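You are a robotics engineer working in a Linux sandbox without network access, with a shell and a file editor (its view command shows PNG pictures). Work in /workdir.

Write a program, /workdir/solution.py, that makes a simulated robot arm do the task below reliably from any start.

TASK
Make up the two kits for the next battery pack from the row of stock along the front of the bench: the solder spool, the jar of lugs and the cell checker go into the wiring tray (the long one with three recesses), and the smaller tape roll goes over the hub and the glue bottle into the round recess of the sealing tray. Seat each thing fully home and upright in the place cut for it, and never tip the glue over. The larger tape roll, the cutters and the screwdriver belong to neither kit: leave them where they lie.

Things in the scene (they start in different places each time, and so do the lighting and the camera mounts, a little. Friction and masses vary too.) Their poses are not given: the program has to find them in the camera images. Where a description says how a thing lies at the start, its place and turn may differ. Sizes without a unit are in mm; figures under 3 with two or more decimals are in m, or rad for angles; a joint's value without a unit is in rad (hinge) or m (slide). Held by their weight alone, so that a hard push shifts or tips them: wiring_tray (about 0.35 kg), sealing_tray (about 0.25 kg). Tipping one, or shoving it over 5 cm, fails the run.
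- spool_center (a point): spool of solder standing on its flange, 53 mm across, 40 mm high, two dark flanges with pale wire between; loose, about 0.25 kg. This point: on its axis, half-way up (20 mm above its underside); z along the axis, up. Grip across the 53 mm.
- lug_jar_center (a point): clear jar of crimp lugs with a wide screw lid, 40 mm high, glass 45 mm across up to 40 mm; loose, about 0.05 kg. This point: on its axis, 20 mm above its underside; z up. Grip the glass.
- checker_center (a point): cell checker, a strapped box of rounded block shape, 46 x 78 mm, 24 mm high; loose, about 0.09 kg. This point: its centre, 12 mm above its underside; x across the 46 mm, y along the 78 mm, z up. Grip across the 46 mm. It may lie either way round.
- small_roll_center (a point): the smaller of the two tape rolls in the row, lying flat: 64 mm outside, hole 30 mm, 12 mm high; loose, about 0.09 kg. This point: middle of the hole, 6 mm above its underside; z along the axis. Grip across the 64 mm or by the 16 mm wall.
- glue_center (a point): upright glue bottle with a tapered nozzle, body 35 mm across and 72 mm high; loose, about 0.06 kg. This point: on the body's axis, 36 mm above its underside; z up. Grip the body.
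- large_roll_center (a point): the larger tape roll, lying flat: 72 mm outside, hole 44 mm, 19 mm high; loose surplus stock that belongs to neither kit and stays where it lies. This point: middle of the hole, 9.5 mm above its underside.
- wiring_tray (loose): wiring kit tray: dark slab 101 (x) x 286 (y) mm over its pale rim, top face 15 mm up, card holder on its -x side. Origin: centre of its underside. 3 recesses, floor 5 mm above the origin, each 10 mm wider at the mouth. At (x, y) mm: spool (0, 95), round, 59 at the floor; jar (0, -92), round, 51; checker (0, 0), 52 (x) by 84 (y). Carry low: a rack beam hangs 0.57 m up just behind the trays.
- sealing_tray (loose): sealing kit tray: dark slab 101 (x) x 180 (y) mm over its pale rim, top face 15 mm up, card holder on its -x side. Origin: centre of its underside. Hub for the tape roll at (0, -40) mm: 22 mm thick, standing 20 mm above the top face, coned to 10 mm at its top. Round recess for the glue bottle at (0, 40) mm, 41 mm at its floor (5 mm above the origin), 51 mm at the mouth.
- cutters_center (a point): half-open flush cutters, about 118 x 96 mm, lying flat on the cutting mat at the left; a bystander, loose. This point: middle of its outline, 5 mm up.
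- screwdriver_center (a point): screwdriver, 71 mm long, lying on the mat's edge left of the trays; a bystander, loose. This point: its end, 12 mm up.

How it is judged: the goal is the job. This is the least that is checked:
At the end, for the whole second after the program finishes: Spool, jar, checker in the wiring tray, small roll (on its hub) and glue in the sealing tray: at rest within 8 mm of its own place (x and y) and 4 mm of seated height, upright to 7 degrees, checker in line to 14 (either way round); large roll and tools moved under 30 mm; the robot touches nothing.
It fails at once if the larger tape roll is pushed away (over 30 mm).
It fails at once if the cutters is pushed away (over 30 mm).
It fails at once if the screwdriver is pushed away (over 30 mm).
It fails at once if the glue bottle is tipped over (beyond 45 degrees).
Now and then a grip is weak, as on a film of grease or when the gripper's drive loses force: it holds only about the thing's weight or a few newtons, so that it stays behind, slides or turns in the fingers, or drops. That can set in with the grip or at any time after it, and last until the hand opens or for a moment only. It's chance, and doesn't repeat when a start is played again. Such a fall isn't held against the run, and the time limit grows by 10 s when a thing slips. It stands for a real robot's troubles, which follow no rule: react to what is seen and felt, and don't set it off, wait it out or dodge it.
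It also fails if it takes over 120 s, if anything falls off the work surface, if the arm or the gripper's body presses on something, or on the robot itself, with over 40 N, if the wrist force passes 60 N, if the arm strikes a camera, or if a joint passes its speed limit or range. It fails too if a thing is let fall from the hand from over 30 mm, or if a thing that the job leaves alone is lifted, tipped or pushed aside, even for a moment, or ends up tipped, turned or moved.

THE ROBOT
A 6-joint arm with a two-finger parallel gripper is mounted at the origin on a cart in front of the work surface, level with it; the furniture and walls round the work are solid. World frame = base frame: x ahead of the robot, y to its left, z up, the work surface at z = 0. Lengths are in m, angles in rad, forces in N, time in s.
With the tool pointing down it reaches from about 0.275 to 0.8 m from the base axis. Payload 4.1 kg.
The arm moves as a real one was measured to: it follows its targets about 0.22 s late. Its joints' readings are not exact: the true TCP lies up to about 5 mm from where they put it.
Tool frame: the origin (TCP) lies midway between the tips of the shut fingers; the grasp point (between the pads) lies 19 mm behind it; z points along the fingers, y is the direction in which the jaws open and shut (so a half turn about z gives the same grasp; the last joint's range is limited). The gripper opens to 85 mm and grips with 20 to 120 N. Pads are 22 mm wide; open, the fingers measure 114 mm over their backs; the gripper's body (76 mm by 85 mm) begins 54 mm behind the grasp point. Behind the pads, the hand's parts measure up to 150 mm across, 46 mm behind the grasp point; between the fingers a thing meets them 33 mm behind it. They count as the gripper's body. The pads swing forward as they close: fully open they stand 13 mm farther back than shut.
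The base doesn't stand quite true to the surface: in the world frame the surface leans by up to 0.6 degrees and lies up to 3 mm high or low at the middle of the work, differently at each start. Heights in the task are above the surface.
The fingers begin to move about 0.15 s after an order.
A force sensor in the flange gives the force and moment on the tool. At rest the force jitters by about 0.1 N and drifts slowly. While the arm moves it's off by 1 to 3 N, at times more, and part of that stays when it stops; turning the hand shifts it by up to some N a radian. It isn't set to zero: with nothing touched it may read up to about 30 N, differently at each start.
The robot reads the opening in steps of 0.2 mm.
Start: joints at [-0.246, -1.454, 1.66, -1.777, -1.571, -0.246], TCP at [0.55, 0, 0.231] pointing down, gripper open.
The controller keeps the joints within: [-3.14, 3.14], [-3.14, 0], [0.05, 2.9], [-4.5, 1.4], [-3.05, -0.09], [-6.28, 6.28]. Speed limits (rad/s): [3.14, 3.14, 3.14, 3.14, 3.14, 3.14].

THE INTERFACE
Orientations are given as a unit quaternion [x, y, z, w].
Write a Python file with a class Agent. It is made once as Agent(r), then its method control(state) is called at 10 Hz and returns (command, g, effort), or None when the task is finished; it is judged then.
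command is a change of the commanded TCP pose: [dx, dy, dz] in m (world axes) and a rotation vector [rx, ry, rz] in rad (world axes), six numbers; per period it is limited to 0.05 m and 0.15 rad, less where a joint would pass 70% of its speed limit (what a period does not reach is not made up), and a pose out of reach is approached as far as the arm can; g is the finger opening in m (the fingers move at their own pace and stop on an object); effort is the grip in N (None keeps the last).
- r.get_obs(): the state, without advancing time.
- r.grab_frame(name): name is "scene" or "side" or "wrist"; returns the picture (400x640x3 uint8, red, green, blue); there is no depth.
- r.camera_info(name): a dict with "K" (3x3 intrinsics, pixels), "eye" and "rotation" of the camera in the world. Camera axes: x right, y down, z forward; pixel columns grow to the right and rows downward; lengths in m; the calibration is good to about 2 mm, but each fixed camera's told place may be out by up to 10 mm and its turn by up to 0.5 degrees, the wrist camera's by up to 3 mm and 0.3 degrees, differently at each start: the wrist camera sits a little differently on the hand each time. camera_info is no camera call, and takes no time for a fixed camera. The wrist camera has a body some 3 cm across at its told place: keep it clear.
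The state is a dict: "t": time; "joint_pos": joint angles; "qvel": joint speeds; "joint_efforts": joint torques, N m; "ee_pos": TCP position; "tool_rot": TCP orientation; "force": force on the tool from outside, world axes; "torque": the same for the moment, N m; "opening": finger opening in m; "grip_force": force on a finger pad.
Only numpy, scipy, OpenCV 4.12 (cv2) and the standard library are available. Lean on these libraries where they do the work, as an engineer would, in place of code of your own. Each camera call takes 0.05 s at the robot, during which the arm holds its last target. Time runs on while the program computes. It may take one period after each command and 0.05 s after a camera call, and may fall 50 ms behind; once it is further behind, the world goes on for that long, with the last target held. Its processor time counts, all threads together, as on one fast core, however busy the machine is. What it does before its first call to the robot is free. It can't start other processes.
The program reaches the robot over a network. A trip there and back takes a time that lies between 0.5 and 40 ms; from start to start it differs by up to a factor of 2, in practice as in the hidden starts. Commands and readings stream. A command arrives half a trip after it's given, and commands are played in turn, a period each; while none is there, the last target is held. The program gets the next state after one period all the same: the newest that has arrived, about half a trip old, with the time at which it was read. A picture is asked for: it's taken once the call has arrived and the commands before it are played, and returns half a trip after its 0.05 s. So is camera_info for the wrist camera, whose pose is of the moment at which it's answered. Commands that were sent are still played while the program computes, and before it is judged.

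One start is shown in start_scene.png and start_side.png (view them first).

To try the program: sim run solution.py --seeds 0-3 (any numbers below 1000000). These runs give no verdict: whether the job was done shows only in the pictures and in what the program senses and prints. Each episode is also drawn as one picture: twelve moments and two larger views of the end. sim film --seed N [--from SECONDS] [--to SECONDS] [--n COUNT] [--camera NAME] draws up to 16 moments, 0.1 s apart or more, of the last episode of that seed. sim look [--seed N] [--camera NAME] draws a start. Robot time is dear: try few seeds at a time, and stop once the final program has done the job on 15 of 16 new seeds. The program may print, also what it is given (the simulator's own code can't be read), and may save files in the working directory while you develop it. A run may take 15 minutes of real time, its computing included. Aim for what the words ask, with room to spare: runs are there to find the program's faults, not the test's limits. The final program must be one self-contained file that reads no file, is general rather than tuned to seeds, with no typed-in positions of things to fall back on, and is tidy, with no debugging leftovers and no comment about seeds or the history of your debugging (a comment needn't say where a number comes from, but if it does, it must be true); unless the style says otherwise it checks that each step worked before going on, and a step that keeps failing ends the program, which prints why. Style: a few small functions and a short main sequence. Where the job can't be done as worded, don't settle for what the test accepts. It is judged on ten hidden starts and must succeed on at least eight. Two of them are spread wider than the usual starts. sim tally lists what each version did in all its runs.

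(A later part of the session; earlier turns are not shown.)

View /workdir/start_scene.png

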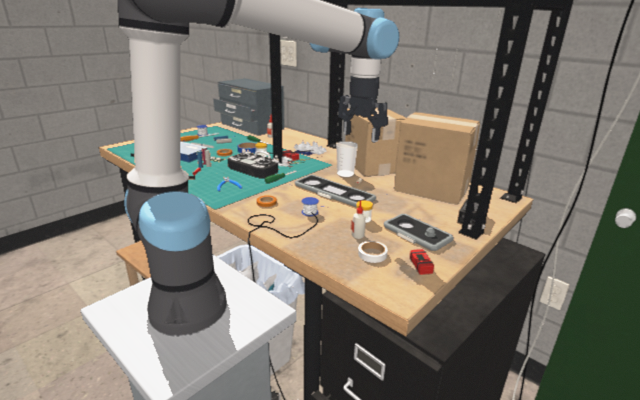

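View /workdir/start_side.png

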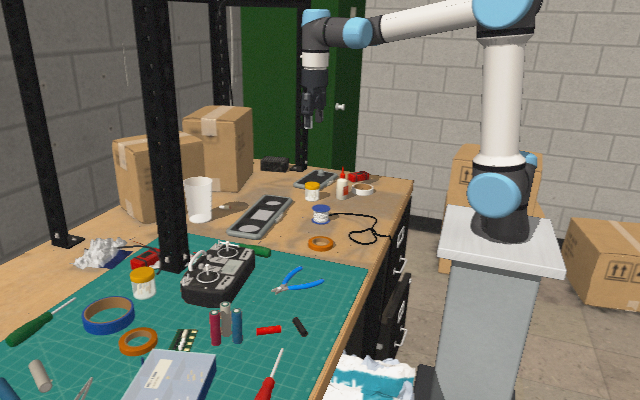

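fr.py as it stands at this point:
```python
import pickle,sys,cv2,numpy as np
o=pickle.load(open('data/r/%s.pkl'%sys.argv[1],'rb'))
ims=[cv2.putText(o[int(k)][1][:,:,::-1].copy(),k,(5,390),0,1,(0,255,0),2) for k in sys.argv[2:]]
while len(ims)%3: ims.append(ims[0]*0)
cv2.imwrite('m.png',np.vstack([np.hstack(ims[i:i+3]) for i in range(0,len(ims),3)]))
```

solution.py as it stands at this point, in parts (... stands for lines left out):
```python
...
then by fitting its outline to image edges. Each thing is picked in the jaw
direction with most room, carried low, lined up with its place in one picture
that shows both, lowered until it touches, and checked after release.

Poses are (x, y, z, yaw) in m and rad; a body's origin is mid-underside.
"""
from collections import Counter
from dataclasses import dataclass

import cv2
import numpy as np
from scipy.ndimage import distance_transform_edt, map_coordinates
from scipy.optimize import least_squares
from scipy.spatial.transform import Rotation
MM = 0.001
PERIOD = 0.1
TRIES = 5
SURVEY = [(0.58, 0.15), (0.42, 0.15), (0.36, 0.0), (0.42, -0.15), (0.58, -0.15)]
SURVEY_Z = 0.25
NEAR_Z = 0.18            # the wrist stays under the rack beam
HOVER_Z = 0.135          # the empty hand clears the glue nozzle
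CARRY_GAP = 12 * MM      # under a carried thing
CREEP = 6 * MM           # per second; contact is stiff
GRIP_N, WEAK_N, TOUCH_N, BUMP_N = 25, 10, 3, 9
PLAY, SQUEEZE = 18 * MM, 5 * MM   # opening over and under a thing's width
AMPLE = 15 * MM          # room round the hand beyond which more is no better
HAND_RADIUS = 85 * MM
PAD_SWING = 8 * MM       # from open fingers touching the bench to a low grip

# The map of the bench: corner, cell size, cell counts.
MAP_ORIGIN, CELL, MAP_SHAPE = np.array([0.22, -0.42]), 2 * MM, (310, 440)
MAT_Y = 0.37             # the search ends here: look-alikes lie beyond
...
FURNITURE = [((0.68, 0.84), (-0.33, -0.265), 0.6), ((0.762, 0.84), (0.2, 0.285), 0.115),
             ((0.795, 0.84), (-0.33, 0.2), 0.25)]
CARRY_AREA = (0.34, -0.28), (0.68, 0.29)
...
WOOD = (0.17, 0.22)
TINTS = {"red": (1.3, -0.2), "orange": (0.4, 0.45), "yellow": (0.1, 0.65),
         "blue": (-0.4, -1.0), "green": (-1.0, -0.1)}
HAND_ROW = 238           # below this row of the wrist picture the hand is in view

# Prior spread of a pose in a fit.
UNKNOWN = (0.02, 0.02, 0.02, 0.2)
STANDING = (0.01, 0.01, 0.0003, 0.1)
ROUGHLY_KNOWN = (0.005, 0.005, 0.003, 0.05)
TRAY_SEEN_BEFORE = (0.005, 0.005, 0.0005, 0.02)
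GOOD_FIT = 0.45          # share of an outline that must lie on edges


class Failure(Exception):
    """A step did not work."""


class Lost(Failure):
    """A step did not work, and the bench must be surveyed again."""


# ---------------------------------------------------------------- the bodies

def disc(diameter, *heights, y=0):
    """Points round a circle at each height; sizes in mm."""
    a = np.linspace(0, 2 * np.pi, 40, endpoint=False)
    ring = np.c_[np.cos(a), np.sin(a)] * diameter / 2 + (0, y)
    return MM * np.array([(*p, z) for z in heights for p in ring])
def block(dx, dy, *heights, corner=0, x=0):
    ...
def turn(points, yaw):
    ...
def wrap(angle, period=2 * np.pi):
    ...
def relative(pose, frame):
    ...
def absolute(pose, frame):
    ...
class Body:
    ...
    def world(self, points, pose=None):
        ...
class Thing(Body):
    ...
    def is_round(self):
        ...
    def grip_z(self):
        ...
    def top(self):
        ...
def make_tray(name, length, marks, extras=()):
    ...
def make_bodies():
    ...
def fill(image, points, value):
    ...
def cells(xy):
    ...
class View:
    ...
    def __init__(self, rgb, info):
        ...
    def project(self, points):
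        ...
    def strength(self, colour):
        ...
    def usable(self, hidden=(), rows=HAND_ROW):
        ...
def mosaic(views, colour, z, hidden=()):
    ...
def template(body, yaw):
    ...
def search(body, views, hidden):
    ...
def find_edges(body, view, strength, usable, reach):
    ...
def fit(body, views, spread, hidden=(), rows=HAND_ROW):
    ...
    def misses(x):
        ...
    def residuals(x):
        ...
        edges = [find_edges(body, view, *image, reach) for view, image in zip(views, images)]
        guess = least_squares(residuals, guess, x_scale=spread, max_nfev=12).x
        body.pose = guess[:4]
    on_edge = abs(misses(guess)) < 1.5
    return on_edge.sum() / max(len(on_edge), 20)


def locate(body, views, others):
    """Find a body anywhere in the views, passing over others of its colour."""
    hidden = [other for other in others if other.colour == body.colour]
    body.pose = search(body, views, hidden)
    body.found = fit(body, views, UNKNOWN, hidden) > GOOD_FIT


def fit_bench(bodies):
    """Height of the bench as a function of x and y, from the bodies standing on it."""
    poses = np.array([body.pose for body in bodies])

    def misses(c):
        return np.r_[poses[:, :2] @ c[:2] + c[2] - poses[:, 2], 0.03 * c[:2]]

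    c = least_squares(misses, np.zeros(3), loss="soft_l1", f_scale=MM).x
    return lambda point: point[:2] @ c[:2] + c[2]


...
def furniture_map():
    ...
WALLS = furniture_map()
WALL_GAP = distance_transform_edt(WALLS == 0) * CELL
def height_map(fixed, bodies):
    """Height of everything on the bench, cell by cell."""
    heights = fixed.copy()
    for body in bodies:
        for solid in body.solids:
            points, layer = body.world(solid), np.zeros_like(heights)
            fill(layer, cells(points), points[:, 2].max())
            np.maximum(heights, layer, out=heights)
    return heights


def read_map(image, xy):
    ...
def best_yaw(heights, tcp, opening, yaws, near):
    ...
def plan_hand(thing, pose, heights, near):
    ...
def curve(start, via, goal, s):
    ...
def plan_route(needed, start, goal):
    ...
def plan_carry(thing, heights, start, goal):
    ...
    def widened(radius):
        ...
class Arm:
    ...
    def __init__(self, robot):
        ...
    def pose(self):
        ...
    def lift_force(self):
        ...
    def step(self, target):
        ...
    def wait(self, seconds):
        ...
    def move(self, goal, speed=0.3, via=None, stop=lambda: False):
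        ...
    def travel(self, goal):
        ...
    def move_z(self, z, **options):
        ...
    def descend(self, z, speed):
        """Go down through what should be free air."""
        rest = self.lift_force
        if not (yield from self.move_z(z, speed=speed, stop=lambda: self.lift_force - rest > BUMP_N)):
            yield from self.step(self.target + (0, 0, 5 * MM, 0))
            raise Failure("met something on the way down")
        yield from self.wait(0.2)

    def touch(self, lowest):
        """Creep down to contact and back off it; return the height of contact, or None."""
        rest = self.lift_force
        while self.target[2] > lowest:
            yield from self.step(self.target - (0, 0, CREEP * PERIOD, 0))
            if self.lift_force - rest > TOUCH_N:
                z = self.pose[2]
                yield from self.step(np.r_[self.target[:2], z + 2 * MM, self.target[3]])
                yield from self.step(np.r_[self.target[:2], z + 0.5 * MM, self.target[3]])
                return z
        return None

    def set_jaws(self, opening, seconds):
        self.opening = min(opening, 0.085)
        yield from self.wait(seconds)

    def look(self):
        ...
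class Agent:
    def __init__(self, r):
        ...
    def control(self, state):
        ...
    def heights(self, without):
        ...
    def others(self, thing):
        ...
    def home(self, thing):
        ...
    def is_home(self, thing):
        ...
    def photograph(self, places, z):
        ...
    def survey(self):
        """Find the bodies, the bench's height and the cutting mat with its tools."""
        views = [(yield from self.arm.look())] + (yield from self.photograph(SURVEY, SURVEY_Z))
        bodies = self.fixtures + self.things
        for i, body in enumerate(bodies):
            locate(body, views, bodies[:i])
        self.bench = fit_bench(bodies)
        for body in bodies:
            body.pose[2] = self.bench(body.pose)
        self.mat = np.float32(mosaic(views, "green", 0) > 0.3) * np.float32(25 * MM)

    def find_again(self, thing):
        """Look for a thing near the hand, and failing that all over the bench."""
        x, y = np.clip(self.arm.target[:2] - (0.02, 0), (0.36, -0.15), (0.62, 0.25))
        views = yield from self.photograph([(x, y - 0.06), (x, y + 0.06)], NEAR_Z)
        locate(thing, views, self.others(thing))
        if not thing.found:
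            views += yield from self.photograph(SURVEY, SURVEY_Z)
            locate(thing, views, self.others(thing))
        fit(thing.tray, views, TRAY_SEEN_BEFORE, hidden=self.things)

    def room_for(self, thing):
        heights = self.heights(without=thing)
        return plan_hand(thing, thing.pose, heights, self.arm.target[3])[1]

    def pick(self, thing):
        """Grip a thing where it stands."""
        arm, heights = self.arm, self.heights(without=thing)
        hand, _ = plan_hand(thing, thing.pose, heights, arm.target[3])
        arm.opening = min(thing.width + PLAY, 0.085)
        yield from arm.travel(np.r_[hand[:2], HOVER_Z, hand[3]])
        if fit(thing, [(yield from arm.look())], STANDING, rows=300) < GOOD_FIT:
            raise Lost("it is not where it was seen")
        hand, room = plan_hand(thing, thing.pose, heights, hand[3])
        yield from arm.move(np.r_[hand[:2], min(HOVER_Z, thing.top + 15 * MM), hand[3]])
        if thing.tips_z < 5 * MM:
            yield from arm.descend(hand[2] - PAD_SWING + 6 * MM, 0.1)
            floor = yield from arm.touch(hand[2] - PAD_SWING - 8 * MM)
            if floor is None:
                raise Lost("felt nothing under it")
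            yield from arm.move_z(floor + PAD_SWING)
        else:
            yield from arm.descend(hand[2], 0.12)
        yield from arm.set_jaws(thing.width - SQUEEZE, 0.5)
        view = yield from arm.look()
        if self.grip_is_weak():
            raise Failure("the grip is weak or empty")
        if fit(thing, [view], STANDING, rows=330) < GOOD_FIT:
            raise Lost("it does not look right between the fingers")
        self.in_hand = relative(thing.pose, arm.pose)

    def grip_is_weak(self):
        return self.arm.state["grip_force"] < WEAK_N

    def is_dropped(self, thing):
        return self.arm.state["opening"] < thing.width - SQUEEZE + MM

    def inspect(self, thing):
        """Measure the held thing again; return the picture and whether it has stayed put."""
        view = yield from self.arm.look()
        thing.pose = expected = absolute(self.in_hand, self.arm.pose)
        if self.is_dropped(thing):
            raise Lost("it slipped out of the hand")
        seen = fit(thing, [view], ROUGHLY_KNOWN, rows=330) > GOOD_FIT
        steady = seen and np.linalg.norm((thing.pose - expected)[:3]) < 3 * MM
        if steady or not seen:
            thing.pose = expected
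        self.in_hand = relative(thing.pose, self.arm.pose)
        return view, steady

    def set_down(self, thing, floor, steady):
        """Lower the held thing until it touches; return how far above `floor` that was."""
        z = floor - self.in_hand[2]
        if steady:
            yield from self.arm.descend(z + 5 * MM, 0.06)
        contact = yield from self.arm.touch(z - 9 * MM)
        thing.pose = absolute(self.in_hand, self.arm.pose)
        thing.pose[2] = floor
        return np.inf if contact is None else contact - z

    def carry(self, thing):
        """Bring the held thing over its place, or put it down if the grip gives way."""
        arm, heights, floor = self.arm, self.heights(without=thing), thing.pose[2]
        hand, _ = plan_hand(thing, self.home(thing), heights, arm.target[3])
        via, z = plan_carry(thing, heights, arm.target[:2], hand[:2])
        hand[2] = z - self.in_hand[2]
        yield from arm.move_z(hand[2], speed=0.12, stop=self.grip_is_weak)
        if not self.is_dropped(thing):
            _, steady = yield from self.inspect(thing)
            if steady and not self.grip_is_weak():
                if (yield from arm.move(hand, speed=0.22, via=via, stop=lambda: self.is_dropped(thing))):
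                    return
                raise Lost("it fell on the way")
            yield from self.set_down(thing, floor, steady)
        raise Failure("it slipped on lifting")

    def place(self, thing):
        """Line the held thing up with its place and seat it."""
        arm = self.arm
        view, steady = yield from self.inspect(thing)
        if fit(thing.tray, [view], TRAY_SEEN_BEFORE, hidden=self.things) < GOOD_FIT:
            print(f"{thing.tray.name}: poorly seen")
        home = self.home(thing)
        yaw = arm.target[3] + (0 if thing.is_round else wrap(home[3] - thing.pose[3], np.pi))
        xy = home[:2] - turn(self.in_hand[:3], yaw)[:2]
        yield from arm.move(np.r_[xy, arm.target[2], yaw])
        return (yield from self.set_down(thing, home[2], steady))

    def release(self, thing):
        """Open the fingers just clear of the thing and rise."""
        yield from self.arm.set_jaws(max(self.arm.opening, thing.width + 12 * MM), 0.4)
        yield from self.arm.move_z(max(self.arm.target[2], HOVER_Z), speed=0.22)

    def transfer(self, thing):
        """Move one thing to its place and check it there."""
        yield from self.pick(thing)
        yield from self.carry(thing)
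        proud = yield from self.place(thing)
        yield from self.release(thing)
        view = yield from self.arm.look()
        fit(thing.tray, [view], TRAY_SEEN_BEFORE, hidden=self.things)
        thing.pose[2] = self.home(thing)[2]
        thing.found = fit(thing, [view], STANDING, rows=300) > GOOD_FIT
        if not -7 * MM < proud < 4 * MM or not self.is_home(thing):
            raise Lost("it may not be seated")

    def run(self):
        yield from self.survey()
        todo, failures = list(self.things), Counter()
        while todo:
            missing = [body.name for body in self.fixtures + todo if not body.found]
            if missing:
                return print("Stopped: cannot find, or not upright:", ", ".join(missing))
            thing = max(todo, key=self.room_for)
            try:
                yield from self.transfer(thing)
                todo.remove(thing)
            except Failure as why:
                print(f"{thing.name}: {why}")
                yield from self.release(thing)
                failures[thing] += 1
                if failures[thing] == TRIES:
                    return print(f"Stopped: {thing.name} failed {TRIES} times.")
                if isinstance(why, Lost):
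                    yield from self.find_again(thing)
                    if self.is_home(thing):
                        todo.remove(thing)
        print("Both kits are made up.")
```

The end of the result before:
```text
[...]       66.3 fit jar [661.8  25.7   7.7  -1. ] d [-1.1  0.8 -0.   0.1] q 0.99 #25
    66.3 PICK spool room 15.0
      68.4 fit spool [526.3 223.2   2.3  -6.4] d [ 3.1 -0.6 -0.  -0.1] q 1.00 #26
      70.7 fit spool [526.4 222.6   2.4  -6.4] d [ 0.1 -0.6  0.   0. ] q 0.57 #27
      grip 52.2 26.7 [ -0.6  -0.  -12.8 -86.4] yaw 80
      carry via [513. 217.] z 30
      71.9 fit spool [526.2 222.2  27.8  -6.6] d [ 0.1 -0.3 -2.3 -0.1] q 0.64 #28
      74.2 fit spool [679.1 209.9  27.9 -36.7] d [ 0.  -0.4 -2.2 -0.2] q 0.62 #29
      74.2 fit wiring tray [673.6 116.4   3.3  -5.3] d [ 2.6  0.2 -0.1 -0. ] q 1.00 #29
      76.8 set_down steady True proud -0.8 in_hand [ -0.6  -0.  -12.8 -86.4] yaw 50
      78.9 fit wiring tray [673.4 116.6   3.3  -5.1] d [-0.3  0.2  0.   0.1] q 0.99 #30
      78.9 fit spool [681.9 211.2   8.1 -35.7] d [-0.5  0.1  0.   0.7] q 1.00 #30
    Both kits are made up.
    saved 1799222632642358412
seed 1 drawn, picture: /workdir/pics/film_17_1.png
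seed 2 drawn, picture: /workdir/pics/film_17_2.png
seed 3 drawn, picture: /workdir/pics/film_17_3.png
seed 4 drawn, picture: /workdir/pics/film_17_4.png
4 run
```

```bash
cd /workdir; cat > pk.py <<'E'
import pickle,sys,numpy as np
np.set_printoptions(precision=1,suppress=True,linewidth=200)
for id in sys.argv[1:]:
    S=pickle.load(open('data/r/%s.st'%id,'rb')); F=np.array([s[0]['force'][2] for s in S]); F-=np.median(F)
    print(id,[(round(S[i][0]['t'],1),round(float(F[i]))) for i in range(1,len(F)-1) if F[i]>9 and F[i]>=F[i-1] and F[i]>F[i+1]])
    k=F.argmax()
    for s,o,t in S[k-8:k+4]: print('  %.2f'%s['t'],s['ee_pos']*1e3,'%.1f'%(t[2]*1e3),s['force'],'%.1f %.1f'%(s['opening']*1e3,s['grip_force']))
E
python3 pk.py 1799222632409399266 1799222632513516270 1799222632642358412
```

View /workdir/pics/film_17_1.png

```text
1799222632409399266 [(15.1, 47), (37.2, 10), (66.1, 11), (80.9, 9)]
  14.27 [421.1 -49.9  -5.3] -6.8 [ 1.7 -8.9 -3.9] 81.0 0.0
  14.37 [421.1 -49.9  -5.9] -7.4 [ 1.1 -8.9 -3.9] 81.0 0.0
  14.47 [421.1 -49.9  -6.5] -8.0 [ 1.1 -8.7 -4.3] 81.0 0.0
  14.57 [421.1 -49.9  -7.1] -8.6 [ 1.1 -8.9 -4.2] 81.0 0.0
  14.67 [421.1 -49.9  -7.7] -9.2 [ 1.5 -8.8 -4. ] 81.0 0.0
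  14.77 [421.1 -49.9  -8.3] -9.8 [ 1.6 -8.9 -4. ] 81.0 0.0
  14.87 [421.1 -49.9  -8.9] -10.4 [ 1.3 -8.8 -3.9] 81.0 0.0
  14.97 [421.2 -49.9  -9.2] -11.0 [-11.1  -5.2  23.7] 81.0 13.7
  15.07 [421.2 -50.   -9.4] -7.2 [-20.3  -2.6  42.8] 81.0 23.3
  15.17 [421.1 -49.9  -9.1] -8.7 [-4.2 -8.3  5.2] 81.0 4.5
  15.27 [421.1 -49.9  -8.7] -6.8 [ 1.2 -8.8 -4.3] 81.0 0.0
  15.37 [421.1 -49.9  -8.2] -3.2 [ 1.7 -9.4 -4.1] 81.0 0.0
1799222632513516270 [(15.3, 37), (23.4, 14), (37.9, 13), (52.5, 12), (64.8, 11), (77.7, 9)]
  14.51 [ 422.1 -190.9   -8.5] -10.0 [  0.2  -2.7 -13.8] 81.0 0.0
  14.61 [ 422.1 -190.9   -9.1] -10.6 [  0.3  -2.2 -13.4] 81.0 0.0
  14.71 [ 422.1 -190.9   -9.7] -11.2 [  0.5  -2.4 -13.9] 81.0 0.0
  14.81 [ 422.1 -190.9  -10.3] -11.8 [ -0.1  -2.5 -14. ] 81.0 0.0
  14.91 [ 422.1 -190.9  -10.9] -12.4 [ -0.2  -2.6 -13.7] 81.0 0.0
  15.01 [ 422.1 -190.9  -11.5] -13.0 [ -0.2  -2.4 -13.5] 81.0 0.0
  15.11 [ 422.1 -190.9  -12.1] -13.6 [ -0.8  -2.1 -13.5] 81.0 0.1
  15.21 [ 422.2 -191.   -12.4] -14.2 [-7.4  1.4  7.3] 81.0 10.4
  15.31 [ 422.3 -191.   -12.6] -10.4 [-12.9   4.4  23.2] 81.0 18.4
  15.41 [ 422.2 -191.   -12.3] -11.9 [-6.   0.6  0.3] 81.0 6.7
  15.51 [ 422.2 -191.   -11.9] -9.9 [ -0.4  -2.  -13. ] 81.0 0.0
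  15.61 [ 422.1 -190.9  -11.4] -6.3 [ -0.4  -2.2 -13.3] 81.0 0.0
1799222632642358412 [(30.0, 19), (37.0, 18), (49.2, 13)]
  29.24 [ 579.8 -256.8   -1.1] -3.1 [-4.7 -3.2 -4.3] 81.0 0.0
  29.34 [ 579.8 -256.8   -2.3] -3.7 [-5.  -3.1 -3.8] 81.0 0.0
  29.44 [ 579.9 -256.8   -2.9] -4.3 [-4.7 -2.4 -3.4] 81.0 0.0
  29.54 [ 579.9 -256.8   -3.5] -4.9 [-5.2 -2.8 -3.7] 81.0 0.0
  29.64 [ 579.9 -256.8   -4.1] -5.5 [-5.2 -3.1 -3.9] 81.0 0.0
  29.74 [ 579.9 -256.8   -4.7] -6.1 [-5.5 -3.1 -3.9] 81.0 0.0
  29.84 [ 579.9 -256.8   -5.3] -6.7 [-5.  -3.2 -3.5] 81.0 0.0
  29.94 [ 579.9 -256.9   -5.6] -7.3 [-8.7 -0.5  7.6] 81.0 5.6
  30.04 [ 580.  -256.9   -5.7] -3.6 [-12.1   1.9  15.4] 81.0 9.6
  30.14 [ 579.9 -256.9   -5.4] -5.1 [-7.3 -1.7 -1. ] 81.0 1.3
  30.24 [ 579.9 -256.9   -5. ] -3.1 [-4.5 -2.6 -3.7] 81.0 0.0
  30.34 [ 579.9 -256.8   -4.5] 0.5 [-5.  -2.2 -4.4] 81.0 0.0
```

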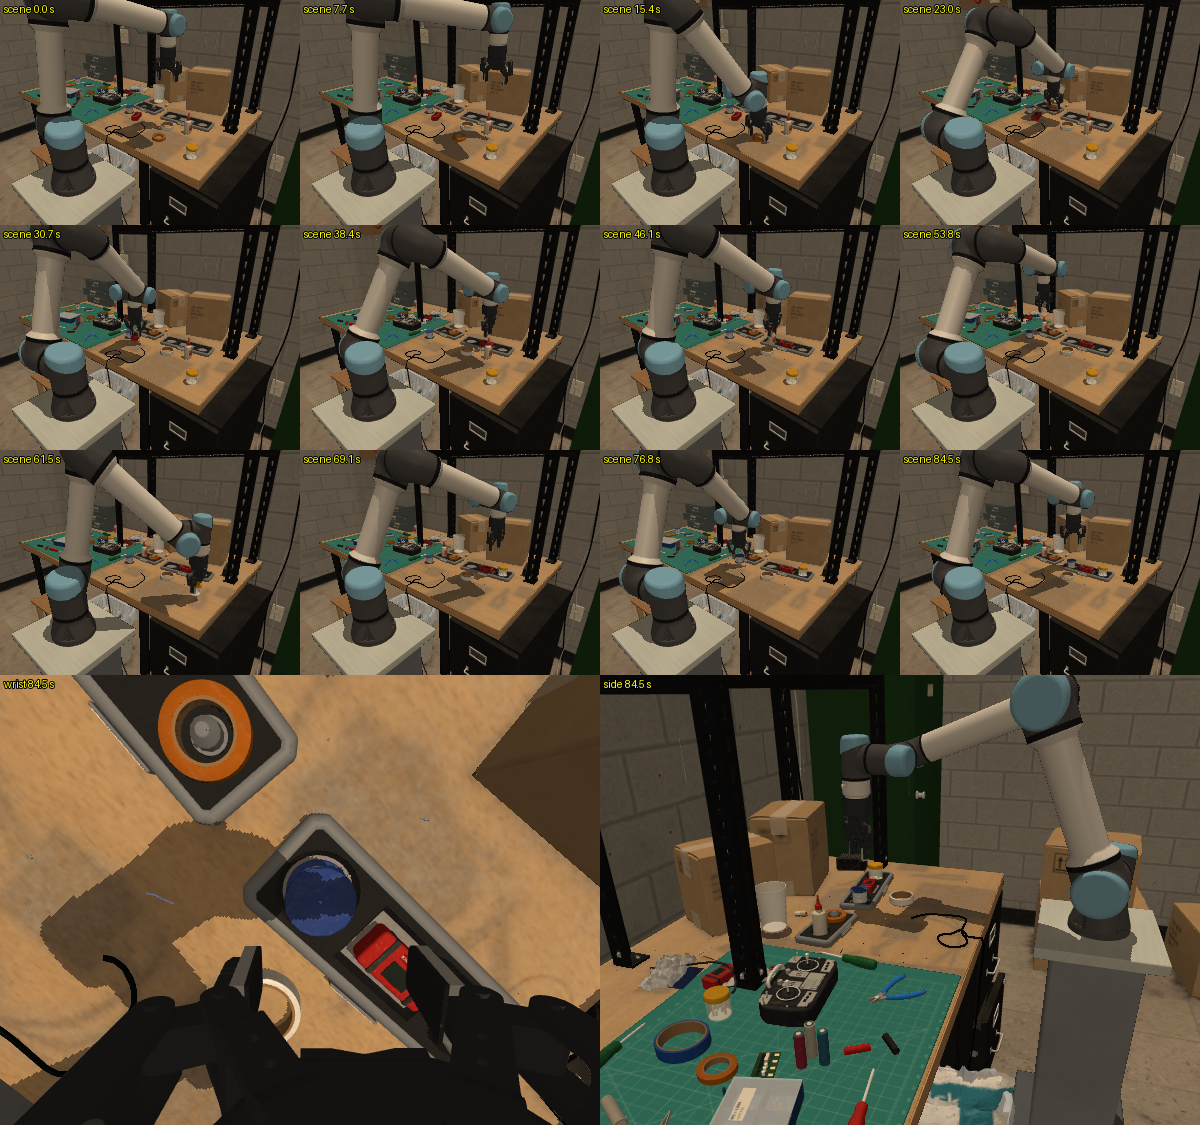

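```bash
cd /workdir; python3 - <<'E'
s=open('solution.py').read()
def rep(a,b,n=1):
    global s
    assert a in s,a
    s=s.replace(a,b)
def between(a,b,new):
    global s
    i=s.index(a); j=s.index(b,i) if b else len(s); s=s[:i]+new+s[j:]
between("SURVEY = ","SURVEY_Z","SURVEY = [(0.58, 0.15), (0.45, 0.15), (0.36, 0.09), (0.36, -0.09), (0.45, -0.15), (0.58, -0.15)]\n")
rep("CREEP = 6 * MM           # per second; contact is stiff\n","")
rep('''class Lost(Failure):
    """A step did not work, and the bench must be surveyed again."""


''','')
rep("def touch(self, lowest):","def touch(self, lowest, speed):"); rep("CREEP * PERIOD","speed * PERIOD")
rep("GOOD_FIT = 0.45          # share of an outline that must lie on edges","GOOD_FIT, GOOD_FIT_HELD = 0.45, 0.35   # share of an outline that must lie on edges")
between("        for body in bodies:\n            body.pose[2] = self.bench","        self.mat",'''        for i, body in enumerate(bodies):
            body.pose[2] = self.bench(body.pose)
            fit(body, views, STANDING, look_alikes(body, bodies[:i]))
''')
between("def locate(","def fit_bench",'''def look_alikes(body, others):
    return [other for other in others if other.colour == body.colour]


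def locate(body, views, others):
    """Find a body anywhere in the views, passing over others of its colour."""
    hidden = look_alikes(body, others)
    body.pose = search(body, views, hidden)
    body.found = fit(body, views, UNKNOWN, hidden) > GOOD_FIT


''')
rep("        fit(thing.tray, views, TRAY_SEEN_BEFORE, hidden=self.things)\n",'''        self.update_tray(thing.tray, views)

    def update_tray(self, tray, views):
        before = tray.pose
        if fit(tray, views, TRAY_SEEN_BEFORE, hidden=self.things) < GOOD_FIT:
            tray.pose = before
''')
between("    def pick(self",None,'''    def grip_is_weak(self):
        return self.arm.state["grip_force"] < WEAK_N

    def is_dropped(self, thing):
        return self.arm.state["opening"] < thing.width - SQUEEZE + MM

    def approach(self, thing):
        """Measure a thing from above and bring the open fingers round it."""
        arm, heights = self.arm, self.heights(without=thing)
        hand, _ = plan_hand(thing, thing.pose, heights, arm.target[3])
        arm.opening = thing.width + PLAY
        yield from arm.travel(np.r_[hand[:2], HOVER_Z, hand[3]])
        thing.found = False
        if fit(thing, [(yield from arm.look())], STANDING, rows=300) < GOOD_FIT:
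            raise Failure("it is not where it was seen")
        hand, _ = plan_hand(thing, thing.pose, heights, hand[3])
        yield from arm.move(np.r_[hand[:2], min(HOVER_Z, thing.top + 15 * MM), hand[3]])
        if thing.tips_z > 5 * MM:
            return (yield from arm.descend(hand[2], 0.12))
        # A flat thing is gripped too close to the bench to rely on sight.
        yield from arm.descend(hand[2] - PAD_SWING + 6 * MM, 0.1)
        floor = yield from arm.touch(hand[2] - PAD_SWING - 12 * MM, 3 * MM)
        if floor is None:
            raise Failure("felt nothing under it")
        yield from arm.move_z(floor + PAD_SWING)

    def grip(self, thing):
        """Close on a thing and note how it sits in the hand."""
        yield from self.arm.set_jaws(thing.width - SQUEEZE, 0.5)
        view = yield from self.arm.look()
        if self.is_dropped(thing) or fit(thing, [view], STANDING, rows=330) < GOOD_FIT_HELD:
            raise Failure("it is not between the fingers")
        thing.found = True
        if self.grip_is_weak():
            raise Failure("the grip is weak")
        self.in_hand = relative(thing.pose, self.arm.pose)
        self.last_seen, _ = self.measure_held(thing, view)

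    def measure_held(self, thing, view):
        """The held thing's pose in the hand as a picture shows it, and whether it fits."""
        held = replace(thing, pose=absolute(self.in_hand, self.arm.pose))
        seen = fit(held, [view], ROUGHLY_KNOWN, rows=330) > GOOD_FIT_HELD
        return relative(held.pose, self.arm.pose), seen

    def inspect(self, thing):
        """Look at the held thing; return the picture and whether it has stayed put."""
        view = yield from self.arm.look()
        if self.is_dropped(thing):
            raise Failure("it slipped out of the hand")
        now, seen = self.measure_held(thing, view)
        shift = now - self.last_seen
        steady = seen and np.linalg.norm(shift[:3]) < 3 * MM
        if seen and not steady:
            self.in_hand, self.last_seen = self.in_hand + shift, now
        return view, steady

    def set_down(self, thing, floor, steady):
        """Lower the held thing until it touches; return how far above `floor` that was."""
        z = floor - self.in_hand[2]
        if steady:
            yield from self.arm.descend(z + 6 * MM, 0.06)
        contact = yield from self.arm.touch(z - 9 * MM, 6 * MM)
        thing.pose = absolute(self.in_hand, self.arm.pose)
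        thing.pose[2] = floor
        return np.inf if contact is None else contact - z

    def carry(self, thing):
        """Lift the held thing and bring it over its place, or put it back if the grip gives."""
        arm, heights = self.arm, self.heights(without=thing)
        hand, _ = plan_hand(thing, self.home(thing), heights, arm.target[3])
        via, z = plan_carry(thing, heights, arm.target[:2], hand[:2])
        hand[2] = z - self.in_hand[2]
        lifted = yield from arm.move_z(hand[2], speed=0.12, stop=self.grip_is_weak)
        _, steady = yield from self.inspect(thing)
        if not (lifted and steady) or self.grip_is_weak():
            yield from self.set_down(thing, thing.pose[2], steady)
            raise Failure("the grip gave on lifting")
        thing.found = False
        if not (yield from arm.move(hand, speed=0.2, via=via, stop=lambda: self.is_dropped(thing))):
            raise Failure("it fell on the way")

    def place(self, thing):
        """Line the held thing up with its place and lower it; return how proud it stands."""
        arm = self.arm
        view, steady = yield from self.inspect(thing)
        thing.pose = absolute(self.in_hand, arm.pose)
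        self.update_tray(thing.tray, [view])
        home = self.home(thing)
        yaw = arm.target[3] + (0 if thing.is_round else wrap(home[3] - thing.pose[3], np.pi))
        xy = home[:2] - turn(self.in_hand[:3], yaw)[:2]
        yield from arm.move(np.r_[xy, arm.target[2], yaw])
        return (yield from self.set_down(thing, home[2], steady))

    def release(self, thing):
        """Open the fingers just clear of the thing and rise."""
        yield from self.arm.set_jaws(max(self.arm.opening, thing.width + 12 * MM), 0.4)
        yield from self.arm.move_z(max(self.arm.target[2], HOVER_Z), speed=0.22)

    def check(self, thing, proud):
        """Confirm by touch and by sight that a released thing is seated."""
        view = yield from self.arm.look()
        self.update_tray(thing.tray, [view])
        thing.found = fit(thing, [view], STANDING, rows=300) > GOOD_FIT
        thing.found = self.is_home(thing) and -7 * MM < proud < 4 * MM
        if not thing.found:
            raise Failure("it may not be seated")

    def transfer(self, thing):
        """One try at moving a thing to its place; return whether it is there."""
        try:
            yield from self.approach(thing)
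            yield from self.grip(thing)
            yield from self.carry(thing)
            proud = yield from self.place(thing)
            yield from self.release(thing)
            yield from self.check(thing, proud)
        except Failure as why:
            print(f"{thing.name}: {why}")
            yield from self.release(thing)
            if not thing.found:
                yield from self.find_again(thing)
        return self.is_home(thing)

    def run(self):
        yield from self.survey()
        todo, tries = list(self.things), Counter()
        while todo:
            missing = [body.name for body in self.fixtures + todo if not body.found]
            if missing:
                return print("Stopped: not found standing upright:", ", ".join(missing))
            thing = max(todo, key=self.room_for)
            tries[thing] += 1
            if (yield from self.transfer(thing)):
                todo.remove(thing)
            elif tries[thing] == TRIES:
                return print(f"Stopped: {thing.name} failed {TRIES} times.")
        print("Both kits are made up.")
''')
rep("import dataclass","import dataclass, replace")
rep("self.opening = min(opening, 0.085)","self.opening = opening")
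open('solution.py','w').write(s)
d=open('dbg.txt').read()
d=d.replace("Agent.pick","Agent.approach").replace("len(views)==6","len(views)==7")
d=d.replace("    print('  grip %.1f %.1f'%(s.arm.state['opening']*1e3,s.arm.state['grip_force']),s.in_hand*_S,'yaw %.0f'%(s.arm.target[3]*57.3))\n","")
d=d.replace("    if r is None:","    if r is None or (st['t']>118 and not _A.get('d')):\n        _A['d']=1")
open('dbg.txt','w').write(d)
E
cat > mess.txt <<'E'

# first try: leave the thing half on the tray's front edge
_pl=Agent.place; _done=set(); _init=Agent.__init__
def _i(s,r):
    _init(s,r)
Agent.__init__=_i
_sv=Agent.survey
def _sv2(s):
    yield from _sv(s); s.things.sort(key=lambda t:t.name not in WHICH)
Agent.survey=_sv2
def _p2(s,t):
    if t in _done or t.name not in WHICH: return (yield from _pl(s,t))
    _done.add(t); a=s.arm
    yield from a.move(a.target+np.r_[turn(np.array(WHICH[t.name]),t.tray.pose[3]),0])
    yield from a.wait(.4)
    yield from a.touch(a.target[2]-.05,.008)
    raise Failure('TEST misplace')
Agent.place=_p2
E
(cat solution.py dbg.txt mess.txt; echo "WHICH={'checker':(-.056,-.06,0),'spool':(-.057,0,0),'small roll':(0,.02,0)}") > devA.py
(cat solution.py dbg.txt mess.txt; echo "WHICH={'jar':(-.014,0,0),'spool':(0,.016,0),'small roll':(-.06,-.01,0),'checker':(-.018,0,0)}") > devB.py
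sim run devA.py --seeds 8; sim run devB.py --seeds 6
```

```text
seed 8: ran (103.12 s, 3.91 s of it while the program computed)
  peaks (forces smoothed over 0.04 s; joint_speed as a share of its limit): {'wrist_N': 12.7, 'joint_speed': 0.34}
  printed:
    9.6 PICK small roll room 15.0
      13.7 fit small roll [500.5 -20.6   1.7  -4.1] d [ 0.6  0.7  0.1 -0.6] q 1.00 #7
      18.9 fit small roll [501.7 -20.1   2.2  -4.5] d [ 1.2  0.4  0.5 -0.4] q 1.00 #8
      18.9 fit small roll [502.  -20.2   2.8  -4.8] d [ 0.3 -0.1  0.6 -0.3] q 0.99 #8
      carry via [533.6 -72.3] z 72
      20.6 fit small roll [502.  -20.2  72.8  -4.8] d [ 0.3 -0.1  0.6 -0.3] q 1.00 #9
    small roll: TEST misplace
      32.5 fit small roll [ 628.4 -161.7   29.7    0.3] d [ 4.4  0.3 29.7  0.3] q 0.78 #11
      32.5 fit sealing tray [ 627.9 -144.6    2.5   -2.7] d [-0.9 -0.5  0.1  0.1] q 0.99 #11
    32.5 PICK checker room 15.0
      35.8 fit checker [ 437.8 -258.     1.8    6.6] d [ 0.7  1.5 -0.   0.9] q 0.92 #12
      38.0 fit checker [ 438.8 -258.3    1.7    6.6] d [ 1.1 -0.3 -0.1 -0. ] q 0.82 #13
      38.0 fit checker [ 438.7 -258.1    1.1    6.5] d [-0.1  0.2 -0.6 -0.1] q 0.82 #13
      carry via [521.2 -62.8] z 38
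      39.4 fit checker [ 438.6 -257.9   36.9    6.5] d [-0.1  0.2 -0.7 -0.1] q 0.82 #14
    checker: TEST misplace
      52.7 fit checker [543.   67.1   9.7   8.2] d [ 1.  -0.9  9.7  2.2] q 0.82 #16
      52.7 fit wiring tray [605.  132.4   2.    4.2] d [ 0.5 -0.   0.4  0.1] q 1.00 #16
    52.7 PICK spool room 15.0
      55.5 fit spool [452.9 280.1   0.7  -4.6] d [ 2.6  0.9 -0.   0.4] q 1.00 #17
      57.9 fit spool [453.9 280.2   0.6  -3.8] d [ 1.   0.1 -0.1  0.8] q 0.74 #18
      57.9 fit spool [453.4 280.5  -0.3  -3.8] d [-0.4  0.3 -0.9 -0. ] q 0.75 #18
      carry via [525.4 253.6] z 29
      59.1 fit spool [453.2 280.4  27.9  -3.9] d [-0.3  0.2 -0.9 -0.2] q 0.74 #19
    spool: TEST misplace
      68.5 fit spool [528.2 221.9   5.3   2.1] d [ 4.2 -0.1  5.3  2.1] q 0.55 #21
      68.5 fit wiring tray [606.1 132.7   2.4   4.1] d [ 1.1  0.4  0.4 -0.2] q 0.98 #21
    68.5 PICK spool room 15.0
      70.1 fit spool [529.3 221.6   5.3   2. ] d [ 1.  -0.3  0.  -0.1] q 0.49 #22
      72.4 fit spool [534.9 224.    5.4   2.5] d [5.6 2.4 0.1 0.5] q 0.28 #23
    spool: it is not between the fingers
      76.7 fit spool [527.7 221.7   4.4   4.4] d [ 3.7 -0.3  4.4  4.4] q 0.59 #25
      76.7 fit wiring tray [606.3 132.8   2.4   3.9] d [ 0.2  0.1  0.  -0.2] q 0.99 #25
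    76.7 PICK spool room 15.0
      78.3 fit spool [529.  221.1   4.4   4. ] d [ 1.3 -0.6  0.  -0.4] q 0.47 #26
      80.7 fit spool [534.4 223.4   4.5   3.7] d [ 5.5  2.3  0.1 -0.3] q 0.30 #27
    spool: it is not between the fingers
      85.1 fit spool [527.8 221.2   5.   -0.8] d [ 3.8  1.2  5.  -0.8] q 0.58 #29
      85.1 fit wiring tray [606.5 132.9   2.5   3.6] d [ 0.2  0.1  0.  -0.2] q 0.99 #29
    85.1 PICK spool room 15.0
      86.7 fit spool [529.  220.9   5.   -1.5] d [ 1.2 -0.2  0.  -0.7] q 0.55 #30
      89.0 fit spool [533.4 224.    5.2  -2.2] d [ 4.4  3.1  0.1 -0.8] q 0.35 #31
    spool: it is not between the fingers
      93.4 fit spool [527.9 221.2   4.9  -1. ] d [ 3.9  1.2  4.9 -1. ] q 0.58 #33
      93.4 fit wiring tray [606.7 132.8   2.5   3.5] d [ 0.2 -0.   0.  -0.2] q 0.99 #33
    93.4 PICK spool room 15.0
      95.0 fit spool [529.  221.3   5.   -1.5] d [ 1.1  0.1  0.  -0.5] q 0.57 #34
      97.3 fit spool [533.3 224.5   5.1  -1. ] d [4.4 3.2 0.1 0.5] q 0.34 #35
    spool: it is not between the fingers
      101.8 fit spool [526.  222.    4.5  -1.2] d [ 4.   0.   4.5 -1.2] q 0.59 #37
      101.8 fit wiring tray [607.3 132.6   2.5   3.1] d [ 0.7 -0.3 -0.  -0.4] q 0.99 #37
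    Stopped: spool failed 5 times.
    saved 1799222871715348710
seed 8 drawn, picture: /workdir/pics/film_18_8.png
1 run
seed 6: stopped at 120.01 s: out of time (120.01 s, 3.84 s of it while the program computed)
  peaks (forces smoothed over 0.04 s; joint_speed as a share of its limit): {'wrist_N': 16.57, 'joint_speed': 0.35}
  printed:
    9.7 PICK small roll room 15.0
      14.5 fit small roll [510.  181.9   6.6  -1.4] d [ 2.9 -0.6  0.1 -0.1] q 1.00 #7
      20.3 fit small roll [510.9 181.    6.9  -1.6] d [ 0.8 -0.9  0.3 -0.2] q 0.98 #8
      20.3 fit small roll [511.  181.1   7.2  -2. ] d [ 0.2  0.1  0.3 -0.4] q 0.99 #8
      carry via [370.2  52.5] z 52
      21.8 fit small roll [511.1 181.1  52.   -1.9] d [ 0.3  0.1  0.4 -0.2] q 0.99 #9
    small roll: TEST misplace
      34.8 fit small roll [ 502.9 -203.3    5.     1. ] d [0.9 0.7 5.  1. ] q 1.00 #11
      34.8 fit sealing tray [ 591.5 -156.8    5.1   -3. ] d [-1.4  0.2  0.4  0.6] q 0.98 #11
    34.8 PICK small roll room 15.0
      36.6 fit small roll [ 502.7 -203.6    5.1    1.4] d [-0.1 -0.4  0.1  0.4] q 1.00 #12
      42.2 fit small roll [ 503.1 -204.6    5.5    1.7] d [ 0.4 -1.   0.5  0.3] q 0.96 #13
      42.2 fit small roll [ 503.8 -204.4    6.7    1.8] d [0.7 0.2 1.2 0.1] q 0.98 #13
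      carry via [ 546.1 -200.2] z 52
      43.6 fit small roll [ 503.8 -204.3   53.2    1.9] d [0.8 0.2 1.2 0.1] q 0.99 #14
      45.7 fit small roll [ 590.8 -196.4   53.4   42.1] d [0.5 0.8 1.4 0.4] q 1.00 #15
      45.7 fit sealing tray [ 592.3 -158.6    6.1   -3.1] d [ 0.8 -1.8  1.  -0.1] q 1.00 #15
      48.4 set_down steady True proud 0.9 in_hand [ 0.4 -1.   4.8  1.7] yaw 40
      50.6 fit sealing tray [ 592.3 -158.7    6.5   -3.2] d [-0.  -0.1  0.4 -0. ] q 1.00 #16
      50.6 fit small roll [ 589.4 -198.5   19.6   41.5] d [-1.   0.1  0.2 -0.2] q 0.99 #16
    50.6 PICK checker room 15.0
      53.2 fit checker [425.7 -33.2   5.5  85.9] d [-0.2 -0.5 -0.  -0.2] q 0.94 #17
      55.4 fit checker [426.1 -34.4   5.4  86.3] d [ 0.4 -1.2 -0.1  0.4] q 0.83 #18
      55.4 fit checker [425.9 -34.4   4.9  86.3] d [-0.2 -0.1 -0.5 -0. ] q 0.82 #18
      carry via [698.3 -88.1] z 38
      56.9 fit checker [425.6 -34.3  37.1  86.2] d [-0.2 -0.1 -0.5 -0.1] q 0.82 #19
    checker: TEST misplace
      69.6 fit checker [657.5  95.8  19.   -1.3] d [ 1.5 -0.2 19.  -1.3] q 0.78 #21
      69.6 fit wiring tray [672.5  96.3   5.9  -1.3] d [ 1.5 -0.7 -0.1  0.1] q 1.00 #21
    69.6 PICK checker room 15.0
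      73.0 fit checker [659.1  94.7  19.   -1.2] d [ 1.5 -1.1 -0.   0.1] q 0.60 #22
    checker: it is not between the fingers
      82.0 fit checker [662.4  95.7  18.5  -1.4] d [ 0.4 -0.3 18.5 -1.4] q 0.80 #25
      82.0 fit wiring tray [672.6  96.3   5.8  -1.3] d [ 0.  -0.  -0.1 -0. ] q 1.00 #25
    82.0 PICK jar room 15.0
      85.0 fit jar [ 417.4 -160.     4.7    2.1] d [-2.6 -0.7 -0.  -0.4] q 1.00 #26
      87.4 fit jar [ 418.  -161.7    4.6    0.9] d [ 0.5 -1.7 -0.1 -1.2] q 0.75 #27
      87.4 fit jar [ 417.6 -162.     3.8    0.6] d [-0.4 -0.3 -0.8 -0.3] q 0.79 #27
      carry via [ 394.  -137.8] z 33
      88.8 fit jar [ 417.3 -161.8   32.3    0.6] d [-0.5 -0.2 -1.1 -0.3] q 0.80 #28
    jar: TEST misplace
      99.4 fit jar [671.1   4.   15.2  -3.2] d [ 1.1 -0.  15.2 -3.2] q 0.94 #30
      99.4 fit wiring tray [671.6  96.2   6.3  -1.2] d [-1.  -0.1  0.5  0.1] q 1.00 #30
    99.4 PICK jar room 15.0
      101.7 fit jar [670.5   4.1  15.2  -2.9] d [-0.6  0.1  0.   0.3] q 1.00 #31
      104.0 fit jar [670.9   4.5  15.2  -4.2] d [ 0.4  0.4 -0.  -1.2] q 0.73 #32
      104.0 fit jar [670.9   4.5  15.2  -4.4] d [-0.   0.  -0.1 -0.3] q 0.73 #32
      carry via [670.    4.2] z 33
      105.1 fit jar [671.1   4.4  33.3  -4.1] d [ 0.3 -0.1  0.1  0. ] q 0.73 #33
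      105.7 fit jar [670.5   4.5  33.4  -4.1] d [ 0.5 -0.2  0.1  0. ] q 0.73 #34
      105.7 fit wiring tray [671.6  95.5   6.3  -1.2] d [ 0.1 -0.8 -0.   0.1] q 1.00 #34
      107.6 set_down steady True proud 4.7 in_hand [  0.    0.6 -13.9  35.9] yaw -40
      109.7 fit wiring tray [671.5  95.9   6.3  -1.3] d [-0.1  0.4  0.  -0.2] q 1.00 #35
      109.7 fit jar [665.9   4.7  10.5  -5. ] d [-4.   1.2 -0.  -0.8] q 1.00 #35
    jar: it may not be seated
      114.0 fit jar [666.7   4.6  11.5   6.9] d [ 0.7  0.6 11.5  6.9] q 0.90 #37
      114.0 fit wiring tray [671.5  96.2   6.5  -1.2] d [-0.   0.3  0.2  0.1] q 1.00 #37
    114.0 PICK spool room 15.0
      116.4 fit spool [401.9 250.6   7.1  -1.3] d [ 2.3 -0.2 -0.  -0.4] q 1.00 #38
    saved 1799223070391065264
      118.7 fit spool [402.8 249.6   7.    2.3] d [ 0.9 -0.9 -0.1  3.6] q 0.84 #39
      118.7 fit spool [401.9 249.6   5.4   2.4] d [-0.8 -0.1 -1.6  0.1] q 0.76 #39
      carry via [417.7 250.8] z 33
      120.0 fit spool [401.7 249.5  31.7   2.2] d [-0.6  0.1 -1.5 -0.1] q 0.78 #40
seed 6 drawn, picture: /workdir/pics/film_19_6.png
1 run
```

```bash
cd /workdir; python3 fr.py 1799222871715348710 10 11 16 21 22 23; cp m.png m1.png; python3 fr.py 1799223070391065264 21 22 23 30 32 35;  python3 -c "
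import cv2,numpy as np
cv2.imwrite('m.png',np.vstack([cv2.imread('m1.png'),cv2.imread('m.png')]))"
```

View /workdir/m.png

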